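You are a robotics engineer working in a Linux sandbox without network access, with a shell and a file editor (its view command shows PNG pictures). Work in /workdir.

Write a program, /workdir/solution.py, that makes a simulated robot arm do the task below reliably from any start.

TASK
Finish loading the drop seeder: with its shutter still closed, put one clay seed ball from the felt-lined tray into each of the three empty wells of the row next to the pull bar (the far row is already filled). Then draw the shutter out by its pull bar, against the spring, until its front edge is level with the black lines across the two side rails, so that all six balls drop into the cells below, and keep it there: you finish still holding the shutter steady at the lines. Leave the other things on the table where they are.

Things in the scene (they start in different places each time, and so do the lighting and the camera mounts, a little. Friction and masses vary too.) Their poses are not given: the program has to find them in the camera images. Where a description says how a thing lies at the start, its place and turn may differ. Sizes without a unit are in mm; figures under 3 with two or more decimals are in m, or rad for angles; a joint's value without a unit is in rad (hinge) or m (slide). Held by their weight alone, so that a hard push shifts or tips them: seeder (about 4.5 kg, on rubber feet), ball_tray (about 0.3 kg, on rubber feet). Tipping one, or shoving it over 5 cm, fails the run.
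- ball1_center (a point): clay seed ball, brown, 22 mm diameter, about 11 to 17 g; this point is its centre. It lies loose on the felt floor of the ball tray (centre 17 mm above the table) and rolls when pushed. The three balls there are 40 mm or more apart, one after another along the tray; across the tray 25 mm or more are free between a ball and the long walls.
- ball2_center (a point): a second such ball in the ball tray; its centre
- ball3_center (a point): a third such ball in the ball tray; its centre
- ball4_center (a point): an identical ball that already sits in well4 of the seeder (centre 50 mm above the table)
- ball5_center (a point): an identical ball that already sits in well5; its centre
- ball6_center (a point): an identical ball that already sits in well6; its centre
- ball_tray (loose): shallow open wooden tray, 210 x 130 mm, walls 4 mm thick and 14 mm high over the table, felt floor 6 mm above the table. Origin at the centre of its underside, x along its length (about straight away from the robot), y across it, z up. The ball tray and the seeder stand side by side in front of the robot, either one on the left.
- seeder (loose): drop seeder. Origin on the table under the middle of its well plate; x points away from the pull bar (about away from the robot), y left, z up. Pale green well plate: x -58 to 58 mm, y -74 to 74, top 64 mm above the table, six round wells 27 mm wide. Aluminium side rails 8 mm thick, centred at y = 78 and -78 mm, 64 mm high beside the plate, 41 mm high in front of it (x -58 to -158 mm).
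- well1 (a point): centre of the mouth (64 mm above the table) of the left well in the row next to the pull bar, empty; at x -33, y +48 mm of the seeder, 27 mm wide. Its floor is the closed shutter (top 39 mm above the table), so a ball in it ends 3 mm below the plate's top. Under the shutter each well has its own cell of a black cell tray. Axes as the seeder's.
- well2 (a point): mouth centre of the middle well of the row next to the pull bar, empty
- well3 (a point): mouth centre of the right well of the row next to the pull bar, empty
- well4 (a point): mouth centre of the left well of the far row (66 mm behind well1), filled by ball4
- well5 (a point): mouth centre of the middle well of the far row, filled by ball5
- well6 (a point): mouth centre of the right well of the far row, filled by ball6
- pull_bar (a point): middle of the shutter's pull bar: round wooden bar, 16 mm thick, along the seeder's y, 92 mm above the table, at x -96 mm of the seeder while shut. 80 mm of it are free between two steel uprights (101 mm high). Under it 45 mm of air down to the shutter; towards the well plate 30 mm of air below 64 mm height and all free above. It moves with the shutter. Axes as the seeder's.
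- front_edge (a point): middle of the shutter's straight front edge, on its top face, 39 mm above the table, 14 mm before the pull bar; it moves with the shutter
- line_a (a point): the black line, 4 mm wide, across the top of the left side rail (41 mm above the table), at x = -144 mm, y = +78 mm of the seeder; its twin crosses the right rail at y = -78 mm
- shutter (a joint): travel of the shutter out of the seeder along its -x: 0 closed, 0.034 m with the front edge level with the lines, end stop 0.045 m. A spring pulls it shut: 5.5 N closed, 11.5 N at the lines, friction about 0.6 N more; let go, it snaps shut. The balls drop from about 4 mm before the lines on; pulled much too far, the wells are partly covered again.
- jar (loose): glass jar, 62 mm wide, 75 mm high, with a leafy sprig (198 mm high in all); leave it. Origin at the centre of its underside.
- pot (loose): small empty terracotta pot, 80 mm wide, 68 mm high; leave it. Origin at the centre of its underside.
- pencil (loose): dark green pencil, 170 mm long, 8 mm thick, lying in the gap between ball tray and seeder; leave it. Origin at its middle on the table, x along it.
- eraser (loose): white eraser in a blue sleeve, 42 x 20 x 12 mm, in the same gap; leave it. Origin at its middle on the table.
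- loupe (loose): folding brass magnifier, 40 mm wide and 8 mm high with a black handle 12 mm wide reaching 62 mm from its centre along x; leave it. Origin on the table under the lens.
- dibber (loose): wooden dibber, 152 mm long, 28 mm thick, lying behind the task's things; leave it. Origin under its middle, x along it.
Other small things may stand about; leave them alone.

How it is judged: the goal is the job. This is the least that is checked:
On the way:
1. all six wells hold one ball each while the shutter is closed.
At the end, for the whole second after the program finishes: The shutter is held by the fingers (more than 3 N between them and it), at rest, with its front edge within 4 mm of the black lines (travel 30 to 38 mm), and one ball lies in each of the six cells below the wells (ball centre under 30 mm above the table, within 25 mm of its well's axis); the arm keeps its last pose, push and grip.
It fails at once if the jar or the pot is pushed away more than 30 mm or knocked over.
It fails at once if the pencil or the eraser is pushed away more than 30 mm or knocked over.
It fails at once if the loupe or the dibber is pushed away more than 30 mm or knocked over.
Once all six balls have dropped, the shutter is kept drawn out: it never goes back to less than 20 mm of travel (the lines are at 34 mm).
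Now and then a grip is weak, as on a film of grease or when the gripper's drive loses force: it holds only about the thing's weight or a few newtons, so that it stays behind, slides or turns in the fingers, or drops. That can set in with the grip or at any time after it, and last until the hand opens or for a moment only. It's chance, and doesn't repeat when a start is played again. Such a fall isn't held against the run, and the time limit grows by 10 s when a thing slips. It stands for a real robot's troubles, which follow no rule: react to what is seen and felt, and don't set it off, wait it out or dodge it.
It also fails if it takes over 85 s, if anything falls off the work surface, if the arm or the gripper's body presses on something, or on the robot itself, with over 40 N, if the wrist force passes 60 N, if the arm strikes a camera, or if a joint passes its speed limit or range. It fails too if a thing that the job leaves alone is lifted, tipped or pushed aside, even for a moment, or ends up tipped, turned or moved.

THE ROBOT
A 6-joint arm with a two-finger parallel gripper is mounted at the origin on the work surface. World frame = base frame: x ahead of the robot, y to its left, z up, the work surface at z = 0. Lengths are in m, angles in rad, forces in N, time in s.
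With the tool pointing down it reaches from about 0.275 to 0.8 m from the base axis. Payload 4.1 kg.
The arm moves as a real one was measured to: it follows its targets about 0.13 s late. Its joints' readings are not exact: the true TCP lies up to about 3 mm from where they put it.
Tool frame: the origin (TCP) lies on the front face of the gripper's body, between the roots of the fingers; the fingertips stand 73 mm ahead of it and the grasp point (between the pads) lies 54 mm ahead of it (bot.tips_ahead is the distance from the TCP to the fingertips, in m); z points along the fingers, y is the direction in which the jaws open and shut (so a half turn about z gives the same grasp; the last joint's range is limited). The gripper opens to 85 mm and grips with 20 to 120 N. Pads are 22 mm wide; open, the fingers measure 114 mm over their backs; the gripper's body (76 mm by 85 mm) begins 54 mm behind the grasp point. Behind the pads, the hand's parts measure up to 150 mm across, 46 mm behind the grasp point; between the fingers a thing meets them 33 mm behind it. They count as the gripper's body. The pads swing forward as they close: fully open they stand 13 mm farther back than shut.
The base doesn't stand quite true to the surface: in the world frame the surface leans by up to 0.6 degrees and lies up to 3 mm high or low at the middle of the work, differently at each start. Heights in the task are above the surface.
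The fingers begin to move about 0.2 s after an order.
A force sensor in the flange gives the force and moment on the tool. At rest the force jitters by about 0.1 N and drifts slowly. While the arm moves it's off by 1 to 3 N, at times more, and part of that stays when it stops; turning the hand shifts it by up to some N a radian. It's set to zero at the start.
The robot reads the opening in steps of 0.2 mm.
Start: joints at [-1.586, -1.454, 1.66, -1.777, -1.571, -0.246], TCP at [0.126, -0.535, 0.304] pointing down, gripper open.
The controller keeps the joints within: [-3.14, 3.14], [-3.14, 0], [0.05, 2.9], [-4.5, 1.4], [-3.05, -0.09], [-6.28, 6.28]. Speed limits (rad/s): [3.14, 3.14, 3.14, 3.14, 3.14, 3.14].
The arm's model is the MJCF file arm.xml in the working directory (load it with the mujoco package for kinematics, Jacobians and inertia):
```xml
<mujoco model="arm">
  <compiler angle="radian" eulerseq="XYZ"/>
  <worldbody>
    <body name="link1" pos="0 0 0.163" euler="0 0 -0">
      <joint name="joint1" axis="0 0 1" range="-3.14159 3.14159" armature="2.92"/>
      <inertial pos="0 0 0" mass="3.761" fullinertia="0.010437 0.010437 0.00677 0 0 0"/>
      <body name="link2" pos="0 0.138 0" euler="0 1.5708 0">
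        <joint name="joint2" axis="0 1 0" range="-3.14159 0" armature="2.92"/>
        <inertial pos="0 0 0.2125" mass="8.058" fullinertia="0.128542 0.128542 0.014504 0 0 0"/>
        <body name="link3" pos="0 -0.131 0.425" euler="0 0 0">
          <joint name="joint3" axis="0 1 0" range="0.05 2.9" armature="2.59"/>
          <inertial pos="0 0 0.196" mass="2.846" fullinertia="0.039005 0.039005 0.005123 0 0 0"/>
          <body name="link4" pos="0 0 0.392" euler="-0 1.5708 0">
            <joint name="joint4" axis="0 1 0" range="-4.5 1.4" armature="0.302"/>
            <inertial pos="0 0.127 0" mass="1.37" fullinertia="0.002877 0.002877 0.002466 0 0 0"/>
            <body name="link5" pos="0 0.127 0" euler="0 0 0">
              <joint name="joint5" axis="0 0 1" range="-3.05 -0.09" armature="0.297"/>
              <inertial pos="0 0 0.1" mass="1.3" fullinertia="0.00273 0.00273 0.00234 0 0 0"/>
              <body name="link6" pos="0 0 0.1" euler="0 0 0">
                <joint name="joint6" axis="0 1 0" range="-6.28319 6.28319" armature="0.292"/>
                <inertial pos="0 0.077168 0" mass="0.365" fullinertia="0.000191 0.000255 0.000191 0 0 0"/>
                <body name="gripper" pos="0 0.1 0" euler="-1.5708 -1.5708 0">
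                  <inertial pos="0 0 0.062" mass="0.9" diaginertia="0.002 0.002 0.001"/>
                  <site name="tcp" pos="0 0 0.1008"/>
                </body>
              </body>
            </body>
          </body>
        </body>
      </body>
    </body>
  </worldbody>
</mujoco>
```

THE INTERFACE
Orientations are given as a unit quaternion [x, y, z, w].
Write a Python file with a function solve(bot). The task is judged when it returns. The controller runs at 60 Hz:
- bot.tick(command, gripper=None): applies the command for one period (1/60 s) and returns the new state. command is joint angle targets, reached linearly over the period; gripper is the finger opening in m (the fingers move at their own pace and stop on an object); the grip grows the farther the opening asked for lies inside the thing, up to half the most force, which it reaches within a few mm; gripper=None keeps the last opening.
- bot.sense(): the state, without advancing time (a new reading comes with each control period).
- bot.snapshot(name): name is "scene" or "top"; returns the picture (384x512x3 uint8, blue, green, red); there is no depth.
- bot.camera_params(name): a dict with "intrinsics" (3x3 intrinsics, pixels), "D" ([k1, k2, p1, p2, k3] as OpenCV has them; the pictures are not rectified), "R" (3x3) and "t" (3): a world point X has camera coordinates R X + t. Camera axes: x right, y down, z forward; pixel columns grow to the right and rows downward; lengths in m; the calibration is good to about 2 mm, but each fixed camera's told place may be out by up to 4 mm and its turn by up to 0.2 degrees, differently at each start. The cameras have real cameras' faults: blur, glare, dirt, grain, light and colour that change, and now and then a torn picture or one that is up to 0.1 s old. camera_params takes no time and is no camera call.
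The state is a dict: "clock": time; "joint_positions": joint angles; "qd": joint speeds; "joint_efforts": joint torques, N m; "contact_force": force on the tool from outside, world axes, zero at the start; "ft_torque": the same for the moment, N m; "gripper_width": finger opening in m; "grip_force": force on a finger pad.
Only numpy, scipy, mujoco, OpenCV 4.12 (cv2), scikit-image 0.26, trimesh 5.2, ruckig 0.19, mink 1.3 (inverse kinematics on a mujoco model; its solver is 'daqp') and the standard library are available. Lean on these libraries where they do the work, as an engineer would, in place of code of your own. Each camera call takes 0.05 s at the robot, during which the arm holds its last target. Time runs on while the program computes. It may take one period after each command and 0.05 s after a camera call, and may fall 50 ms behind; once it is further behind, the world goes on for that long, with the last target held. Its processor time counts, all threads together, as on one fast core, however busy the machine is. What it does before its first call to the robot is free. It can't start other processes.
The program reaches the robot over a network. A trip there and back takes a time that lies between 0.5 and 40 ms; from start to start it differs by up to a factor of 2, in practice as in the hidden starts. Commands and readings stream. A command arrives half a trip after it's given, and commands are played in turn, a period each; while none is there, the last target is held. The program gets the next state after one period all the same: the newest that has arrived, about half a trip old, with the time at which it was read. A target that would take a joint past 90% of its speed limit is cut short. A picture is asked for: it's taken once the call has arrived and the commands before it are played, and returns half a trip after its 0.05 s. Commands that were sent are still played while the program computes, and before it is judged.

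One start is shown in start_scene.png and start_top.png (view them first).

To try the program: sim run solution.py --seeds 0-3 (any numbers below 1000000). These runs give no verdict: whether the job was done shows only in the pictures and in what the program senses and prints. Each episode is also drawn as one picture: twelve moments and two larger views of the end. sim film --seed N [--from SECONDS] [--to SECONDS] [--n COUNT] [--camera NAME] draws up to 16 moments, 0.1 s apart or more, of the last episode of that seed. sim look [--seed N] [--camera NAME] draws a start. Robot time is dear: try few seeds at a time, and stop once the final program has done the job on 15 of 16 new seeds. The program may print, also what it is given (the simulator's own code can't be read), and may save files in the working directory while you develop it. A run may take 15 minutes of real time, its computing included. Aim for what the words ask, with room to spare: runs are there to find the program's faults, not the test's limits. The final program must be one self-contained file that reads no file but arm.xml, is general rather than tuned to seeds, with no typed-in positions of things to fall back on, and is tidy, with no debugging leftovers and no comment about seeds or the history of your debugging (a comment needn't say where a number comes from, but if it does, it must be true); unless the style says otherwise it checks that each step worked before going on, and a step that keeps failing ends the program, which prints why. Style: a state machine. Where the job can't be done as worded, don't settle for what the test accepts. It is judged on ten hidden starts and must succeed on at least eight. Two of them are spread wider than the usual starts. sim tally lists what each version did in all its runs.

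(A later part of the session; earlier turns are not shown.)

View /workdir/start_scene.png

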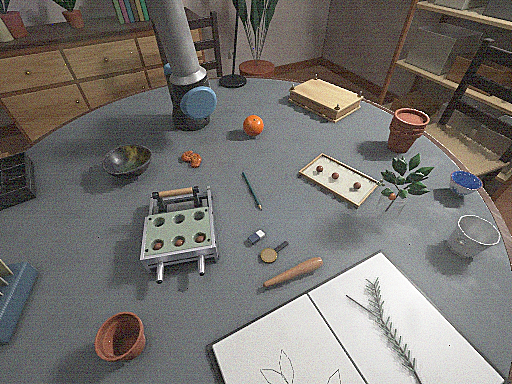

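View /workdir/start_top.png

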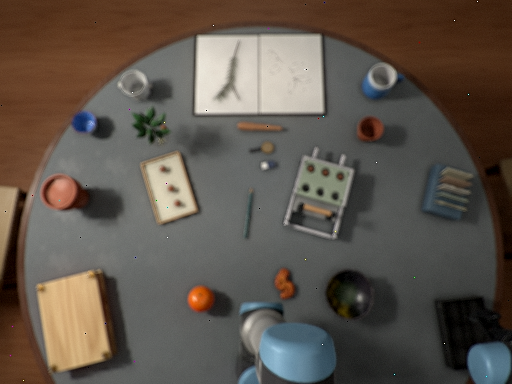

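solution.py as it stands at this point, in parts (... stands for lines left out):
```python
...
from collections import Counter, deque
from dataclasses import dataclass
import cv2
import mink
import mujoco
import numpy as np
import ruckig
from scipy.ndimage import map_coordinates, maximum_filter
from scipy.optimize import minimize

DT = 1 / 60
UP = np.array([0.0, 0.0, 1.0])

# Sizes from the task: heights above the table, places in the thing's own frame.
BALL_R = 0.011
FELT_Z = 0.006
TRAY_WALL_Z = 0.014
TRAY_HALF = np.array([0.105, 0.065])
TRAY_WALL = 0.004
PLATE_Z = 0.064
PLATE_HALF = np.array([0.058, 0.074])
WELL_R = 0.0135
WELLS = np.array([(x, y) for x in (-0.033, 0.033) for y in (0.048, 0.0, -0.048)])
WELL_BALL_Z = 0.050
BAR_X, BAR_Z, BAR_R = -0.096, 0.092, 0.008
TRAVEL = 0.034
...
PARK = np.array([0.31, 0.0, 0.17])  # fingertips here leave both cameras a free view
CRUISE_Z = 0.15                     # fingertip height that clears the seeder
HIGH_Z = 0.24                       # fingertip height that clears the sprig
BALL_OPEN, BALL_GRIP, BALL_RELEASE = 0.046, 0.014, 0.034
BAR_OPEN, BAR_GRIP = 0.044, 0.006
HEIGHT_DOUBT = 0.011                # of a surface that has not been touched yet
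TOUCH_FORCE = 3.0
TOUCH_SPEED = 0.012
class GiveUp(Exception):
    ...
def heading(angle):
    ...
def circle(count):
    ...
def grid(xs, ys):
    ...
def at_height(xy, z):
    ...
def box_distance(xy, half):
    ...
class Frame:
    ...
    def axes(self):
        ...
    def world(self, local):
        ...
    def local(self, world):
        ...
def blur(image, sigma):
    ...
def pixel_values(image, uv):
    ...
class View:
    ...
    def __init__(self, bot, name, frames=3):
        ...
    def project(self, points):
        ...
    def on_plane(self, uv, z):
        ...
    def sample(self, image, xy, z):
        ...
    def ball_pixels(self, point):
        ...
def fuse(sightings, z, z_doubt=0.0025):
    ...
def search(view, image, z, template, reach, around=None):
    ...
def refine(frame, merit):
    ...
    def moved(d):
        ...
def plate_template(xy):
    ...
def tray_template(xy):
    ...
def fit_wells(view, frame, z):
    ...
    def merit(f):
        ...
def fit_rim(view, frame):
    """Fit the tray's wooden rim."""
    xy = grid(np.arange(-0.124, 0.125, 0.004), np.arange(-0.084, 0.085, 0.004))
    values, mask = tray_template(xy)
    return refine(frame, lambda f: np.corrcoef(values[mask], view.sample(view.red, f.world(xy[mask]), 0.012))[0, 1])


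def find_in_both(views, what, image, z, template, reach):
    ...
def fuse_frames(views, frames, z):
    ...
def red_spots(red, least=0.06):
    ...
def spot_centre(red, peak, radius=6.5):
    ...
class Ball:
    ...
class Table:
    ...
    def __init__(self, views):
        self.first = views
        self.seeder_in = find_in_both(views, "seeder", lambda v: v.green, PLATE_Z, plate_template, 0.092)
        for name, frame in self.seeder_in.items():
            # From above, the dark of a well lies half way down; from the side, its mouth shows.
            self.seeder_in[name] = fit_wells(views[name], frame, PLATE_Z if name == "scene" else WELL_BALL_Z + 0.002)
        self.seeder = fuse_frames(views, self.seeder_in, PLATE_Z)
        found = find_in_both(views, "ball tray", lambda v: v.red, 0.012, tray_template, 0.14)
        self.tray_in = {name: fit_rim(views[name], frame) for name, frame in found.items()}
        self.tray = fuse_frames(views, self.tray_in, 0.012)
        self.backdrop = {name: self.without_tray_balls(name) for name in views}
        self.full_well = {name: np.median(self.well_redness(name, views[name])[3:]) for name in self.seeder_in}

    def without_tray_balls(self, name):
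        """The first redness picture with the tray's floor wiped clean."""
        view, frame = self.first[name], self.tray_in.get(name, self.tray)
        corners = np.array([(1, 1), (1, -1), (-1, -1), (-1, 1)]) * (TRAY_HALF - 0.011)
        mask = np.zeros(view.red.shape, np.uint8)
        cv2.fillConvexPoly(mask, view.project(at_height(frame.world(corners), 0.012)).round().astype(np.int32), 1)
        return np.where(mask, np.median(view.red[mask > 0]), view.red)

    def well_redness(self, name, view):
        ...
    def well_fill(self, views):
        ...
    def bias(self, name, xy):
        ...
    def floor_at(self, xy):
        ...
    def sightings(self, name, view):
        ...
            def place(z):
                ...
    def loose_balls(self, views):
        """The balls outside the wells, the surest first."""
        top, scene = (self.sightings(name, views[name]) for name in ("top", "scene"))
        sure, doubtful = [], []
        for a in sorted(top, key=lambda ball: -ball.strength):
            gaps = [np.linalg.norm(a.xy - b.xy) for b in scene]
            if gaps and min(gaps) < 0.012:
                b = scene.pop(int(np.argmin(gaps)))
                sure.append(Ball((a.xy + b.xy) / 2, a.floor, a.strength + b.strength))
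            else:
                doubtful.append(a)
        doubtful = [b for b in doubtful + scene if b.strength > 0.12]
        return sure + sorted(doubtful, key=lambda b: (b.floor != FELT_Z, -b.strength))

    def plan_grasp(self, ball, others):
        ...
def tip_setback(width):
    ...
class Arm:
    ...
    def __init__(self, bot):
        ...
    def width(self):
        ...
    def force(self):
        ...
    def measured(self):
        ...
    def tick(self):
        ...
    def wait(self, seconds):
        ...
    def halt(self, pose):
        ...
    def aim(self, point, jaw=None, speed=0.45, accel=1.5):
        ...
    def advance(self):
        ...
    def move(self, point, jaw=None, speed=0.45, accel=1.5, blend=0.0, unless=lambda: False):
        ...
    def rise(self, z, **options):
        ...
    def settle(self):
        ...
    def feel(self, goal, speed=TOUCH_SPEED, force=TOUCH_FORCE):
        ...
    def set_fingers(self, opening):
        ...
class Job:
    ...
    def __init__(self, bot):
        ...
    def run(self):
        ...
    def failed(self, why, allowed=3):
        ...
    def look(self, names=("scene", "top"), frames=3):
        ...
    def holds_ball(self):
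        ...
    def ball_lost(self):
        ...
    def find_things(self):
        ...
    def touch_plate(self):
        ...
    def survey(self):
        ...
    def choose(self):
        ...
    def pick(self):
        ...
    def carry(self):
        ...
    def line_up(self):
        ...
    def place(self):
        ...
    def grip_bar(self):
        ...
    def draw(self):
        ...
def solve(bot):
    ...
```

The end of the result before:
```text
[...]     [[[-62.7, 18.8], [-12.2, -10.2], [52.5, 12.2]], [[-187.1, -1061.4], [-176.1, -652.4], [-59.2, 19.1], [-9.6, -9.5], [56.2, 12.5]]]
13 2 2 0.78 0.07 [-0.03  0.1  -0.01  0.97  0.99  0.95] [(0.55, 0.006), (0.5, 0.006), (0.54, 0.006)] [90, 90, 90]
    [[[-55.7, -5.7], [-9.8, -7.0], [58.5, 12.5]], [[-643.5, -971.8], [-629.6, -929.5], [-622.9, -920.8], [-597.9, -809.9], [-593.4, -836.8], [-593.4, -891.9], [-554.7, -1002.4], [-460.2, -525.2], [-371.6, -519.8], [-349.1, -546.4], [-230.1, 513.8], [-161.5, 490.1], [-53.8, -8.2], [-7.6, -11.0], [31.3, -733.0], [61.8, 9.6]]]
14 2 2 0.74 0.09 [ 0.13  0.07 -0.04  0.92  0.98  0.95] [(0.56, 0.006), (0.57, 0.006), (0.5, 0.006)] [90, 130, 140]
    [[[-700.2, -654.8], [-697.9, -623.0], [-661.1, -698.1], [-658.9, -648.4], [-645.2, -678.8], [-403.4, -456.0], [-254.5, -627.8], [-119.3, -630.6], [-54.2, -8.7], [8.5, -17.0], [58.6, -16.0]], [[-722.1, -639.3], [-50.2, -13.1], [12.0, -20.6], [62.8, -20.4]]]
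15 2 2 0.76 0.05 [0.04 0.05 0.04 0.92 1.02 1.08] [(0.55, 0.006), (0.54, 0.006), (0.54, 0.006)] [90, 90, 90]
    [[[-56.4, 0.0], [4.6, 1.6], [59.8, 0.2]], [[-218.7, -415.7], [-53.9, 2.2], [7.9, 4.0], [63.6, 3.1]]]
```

```bash
cd /workdir; sed -i 's/, 0\.012))\[0, 1\])/, TRAY_RIM_Z))[0, 1])/; s/lambda v: v.red, 0.012/lambda v: v.red, TRAY_RIM_Z/; s/self.tray_in, 0.012)/self.tray_in, TRAY_RIM_Z)/; s/corners), 0.012)/corners), TRAY_RIM_Z)/; s/^TRAY_WALL_Z = 0.014/TRAY_WALL_Z = 0.014\nTRAY_RIM_Z = 0.009  # middle of the wood that the cameras see/; s/b.strength > 0.12\]/b.strength > 0.2]/' solution.py
cat > devtail.py <<'E'

_solve=solve
def solve(bot):
    import pickle,os,time
    class W:
        tips_ahead=bot.tips_ahead
        log=[];ims=[]
        def sense(s): return bot.sense()
        def camera_params(s,n): return bot.camera_params(n)
        def snapshot(s,n):
            im=bot.snapshot(n); s.ims.append((bot.sense()['clock'],n,im)); return im
        def tick(s,q,g=None):
            g=HOOK(s,g)
            st=bot.tick(q,g); s.log.append((np.array(q),g,st)); return st
    w=W()
    tag='%06d'%(abs(bot.camera_params('top')['t'][0])*1e7%1e6)
    print('log',tag)
    try:
        w.job=Job(w); w.job.run()
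    except GiveUp as e: print('Stopped',e)
    finally:
        print('end',bot.sense()['clock'])
        pickle.dump(dict(log=w.log,ims=w.ims,p={n:bot.camera_params(n) for n in('scene','top')}),open(f'data/run{tag}.pkl','wb'))
def HOOK(s,g): return g
E
cat solution.py devtail.py > dev.py; time sim run dev.py --seeds 0-1
```

```text
seed 0: ran (48.93 s, 1.1 s of it while the program computed)
  peaks (forces smoothed over 0.04 s; joint_speed as a share of its limit): {'wrist_N': 17.4, 'joint_speed': 0.78}
  printed:
    log 108469
      0.0 s  find_things
      0.0 s  touch_plate
      5.3 s  choose
             fill [-0.02 -0.04  0.04  1.12  1.    0.98] [(array([ 0.5527, -0.2369]), 0.006, np.float32(0.55)), (array([ 0.6015, -0.2109]), 0.006, np.float32(0.53)), (array([ 0.6528, -0.1975]), 0.006, np.float32(0.52))]
      5.3 s  pick
             lift {0.064: np.float64(0.004045475522506767), 0.006: np.float64(0.0016335402865571749)}
             width 0.018228 58.53506326675415
     10.2 s  carry
     12.9 s  line_up
             error [ 0.00338886 -0.00714129] [0. 0.]
     13.1 s  place
             met None
     15.0 s  survey
     16.5 s  choose
             fill [0.05 0.03 0.76 1.09 0.99 0.93] [(array([ 0.6018, -0.2111]), 0.006, np.float32(0.54)), (array([ 0.6528, -0.1975]), 0.006, np.float32(0.53)), (array([ 0.1376, -0.7224]), 0.0, np.float32(0.26)), (array([ 0.2414, -0.2789]), 0.0, np.float32(0.23)), (array([0.4742, 0.2518]), 0.064, np.float32(0.22))]
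     16.5 s  pick
             lift {0.064: np.float64(0.004045475522506767), 0.006: np.float64(0.0016981316588688174)}
             width 0.018228 58.53433907032013
     21.2 s  carry
     23.8 s  line_up
             error [ 0.00029549 -0.00314635] [ 0.00338886 -0.00714129]
     24.1 s  place
             met None
     25.9 s  survey
     27.5 s  choose
             fill [-0.01  0.76  0.89  1.15  1.08  0.93] [(array([ 0.6529, -0.1975]), 0.006, np.float32(0.52)), (array([0.4745, 0.2506]), 0.064, np.float32(0.26)), (array([ 0.1379, -0.7225]), 0.0, np.float32(0.25)), (array([0.4815, 0.2987]), 0.064, np.float32(0.24))]
     27.5 s  pick
             lift {0.064: np.float64(0.004045475522506767), 0.006: np.float64(0.0019308416041539708)}
             width 0.018228 58.53902041912079
     32.3 s  carry
     35.1 s  line_up
             error [0.00184775 0.00329922] [ 0.00368435 -0.01028763]
     35.3 s  place
             met None
     37.2 s  survey
     38.8 s  choose
             fill [1.03 0.79 0.77 1.11 0.94 0.92] [(array([ 0.137 , -0.7222]), 0.0, np.float32(0.26)), (array([0.4806, 0.2978]), 0.064, np.float32(0.25)), (array([0.4746, 0.2503]), 0.064, np.float32(0.22))]
     38.8 s  grip_bar
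             bar offset 0.0010573590626161106 0.044081999999999996
             width 0.013949999999999999 58.385083079338074 [-0.2298013  -2.13461395  4.5196908 ]
     44.7 s  draw
    [-0.07111771  0.13967931 -0.3474843  -0.11823557 -0.14228904 -0.12772289] 15.778930123121814 0.013949999999999999
    end 47.5333
seed 1: ran (44.19 s, 0.74 s of it while the program computed)
  peaks (forces smoothed over 0.04 s; joint_speed as a share of its limit): {'wrist_N': 13.32, 'joint_speed': 0.89}
  printed:
    log 307374
      0.0 s  find_things
      0.0 s  touch_plate
      4.9 s  choose
             fill [ 0.02  0.05 -0.    0.98  1.01  0.95] [(array([0.6069, 0.2427]), 0.006, np.float32(0.51)), (array([0.6367, 0.1967]), 0.006, np.float32(0.48)), (array([0.6921, 0.1609]), 0.006, np.float32(0.46))]
      4.9 s  pick
             lift {0.064: np.float64(-0.0007432336071809542), 0.006: np.float64(-0.0005617429111331399)}
             width 0.018228 58.53478789329529
      9.6 s  carry
     11.9 s  line_up
             error [ 0.00451525 -0.00419962] [0. 0.]
     12.2 s  place
             met None
     13.9 s  survey
     15.4 s  choose
             fill [0.02 0.07 1.09 1.01 1.04 0.96] [(array([0.6367, 0.1968]), 0.006, np.float32(0.48)), (array([0.6921, 0.1609]), 0.006, np.float32(0.45))]
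     15.4 s  pick
             lift {0.064: np.float64(-0.0007432336071809542), 0.006: np.float64(-0.0007231516205276709)}
             width 0.018228 58.53482186794281
     20.0 s  carry
     22.1 s  line_up
             error [-0.01094331  0.00174003] [ 0.00451525 -0.00419962]
     22.4 s  place
             met None
     24.2 s  survey
     25.7 s  choose
             fill [0.01 1.05 1.08 1.02 1.05 0.96] [(array([0.692 , 0.1609]), 0.006, np.float32(0.46))]
     25.7 s  pick
             lift {0.064: np.float64(-0.0007432336071809542), 0.006: np.float64(-0.0011079838727816819)}
             width 0.018228 58.53744149208069
     30.4 s  carry
     32.2 s  line_up
             error [ 2.09620266e-03 -3.11055330e-05] [-0.00642806 -0.00245959]
     32.5 s  place
             met None
     34.2 s  survey
     35.6 s  choose
             fill [1.1  1.04 1.08 0.99 1.04 0.96] []
     35.6 s  grip_bar
             bar offset -0.0031665875167860764 0.044081999999999996
             width 0.013949999999999999 58.39071214199066 [-12.50870437   7.08421844   3.57259768]
     40.4 s  draw
    [0.11488421 0.18991095 0.39062095 0.07238407 0.26827332 0.31048334] 10.522161467928543 0.013949999999999999
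    end 42.8
seed 0 drawn, picture: /workdir/pics/film_18_0.png
seed 1 drawn, picture: /workdir/pics/film_18_1.png
2 run

real	1m21.865s
user	0m0.023s
sys	0m0.010s
```

View /workdir/pics/film_18_1.png

```bash
cd /workdir; cat > /tmp/an.py <<'E'
import sys,pickle,numpy as np,cv2,mujoco
def load(tag):
    d=pickle.load(open(f'/workdir/data/run{tag}.pkl','rb'))
    m=mujoco.MjModel.from_xml_path('/workdir/arm.xml');D=mujoco.MjData(m)
    def fk(q): D.qpos=q; mujoco.mj_kinematics(m,D); return D.site_xpos[0]+.0726*D.site_xmat[0].reshape(3,3)[:,2]
    L=d['log']; d['t']=np.array([s['clock'] for q,g,s in L]); d['c']=np.array([fk(q) for q,g,s in L]); d['x']=np.array([fk(s['joint_positions']) for q,g,s in L])
    d['f']=np.array([s['contact_force'] for q,g,s in L]); d['w']=np.array([s['gripper_width'] for q,g,s in L]); d['gf']=np.array([s['grip_force'] for q,g,s in L]); d['g']=np.array([g for q,g,s in L]);d['qd']=np.array([s['qd'] for q,g,s in L])
    return d
def plot(d,t0,t1,fn):
    k=(d['t']>t0)&(d['t']<t1); t=d['t'][k]; Wd=1800;H=250
    P=[('f',d['f'][k]),('cmd-x mm',np.clip((d['c']-d['x'])[k]*1e3,-5,5)),('z mm',np.c_[d['x'][k,2],d['c'][k,2]]*1e3),('w,g,gf',np.c_[d['w'][k]*1e3,d['g'][k]*1e3,d['gf'][k]]),('qd',d['qd'][k])]
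    im=np.full((H*len(P),Wd,3),255,'u1'); C=[(0,0,220),(0,160,0),(220,0,0),(0,160,160),(160,0,160),(0,0,0)]
    for i,(n,v) in enumerate(P):
        lo,hi=v.min(),v.max()+1e-6; Y=lambda a:(i*H+H-10-(a-lo)/(hi-lo)*(H-20))
        for a in np.linspace(lo,hi,5): cv2.line(im,(0,int(Y(a))),(Wd,int(Y(a))),(220,)*3); cv2.putText(im,'%.1f'%a,(0,int(Y(a))),0,.45,(0,0,0))
        cv2.putText(im,n,(70,i*H+20),0,.6,(0,0,0))
        for j in range(v.shape[1]): cv2.polylines(im,[np.c_[(t-t0)/(t1-t0)*Wd,Y(v[:,j])].astype('i4')],False,C[j])
    for s in range(int(t0)+1,int(t1)+1): x=int((s-t0)/(t1-t0)*Wd); cv2.line(im,(x,0),(x,9999),(230,)*3); cv2.putText(im,str(s),(x,12),0,.45,(0,0,0))
    cv2.imwrite(fn,im)
if __name__=='__main__': plot(load(sys.argv[1]),float(sys.argv[2]),float(sys.argv[3]),sys.argv[4])
E
python /tmp/an.py 307374 0 16 /tmp/a.png; python /tmp/an.py 307374 35 43 /tmp/b.png
cat > /tmp/ims.py <<'E'
import sys;sys.path.insert(0,'/workdir')
from an import *
import solution as S
T=[]
for tag in sys.argv[1:]:
    d=load(tag); ims=d['ims']; groups=[]
    for t,n,im in ims:
        if n!='scene': continue
        if groups and abs(t-groups[-1][0])<.2: groups[-1][1].append(im)
        else: groups.append([t,[im]])
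    row=[]
    for t,g in groups:
        i=min(np.searchsorted(d['t'],t),len(d['t'])-1); x=d['x'][i]
        if x[2]>.1: continue
        p=d['p']['scene']; uv=cv2.projectPoints(x[None],cv2.Rodrigues(p['R'])[0],p['t'],p['intrinsics'],p['D'])[0].ravel()
        im=np.median(g,0).astype('u1'); c=cv2.getRectSubPix(im,(70,70),tuple(np.round(uv)+.5))
        row.append(cv2.resize(c,None,fx=5,fy=5,interpolation=cv2.INTER_CUBIC))
    row=(row+[row[0]*0]*5)[:5]; T.append(np.hstack(row))
cv2.imwrite('/tmp/c.png',np.vstack(T))
E
python /tmp/ims.py 108469 307374
```

View /tmp/a.png

View /tmp/b.png

View /tmp/c.png

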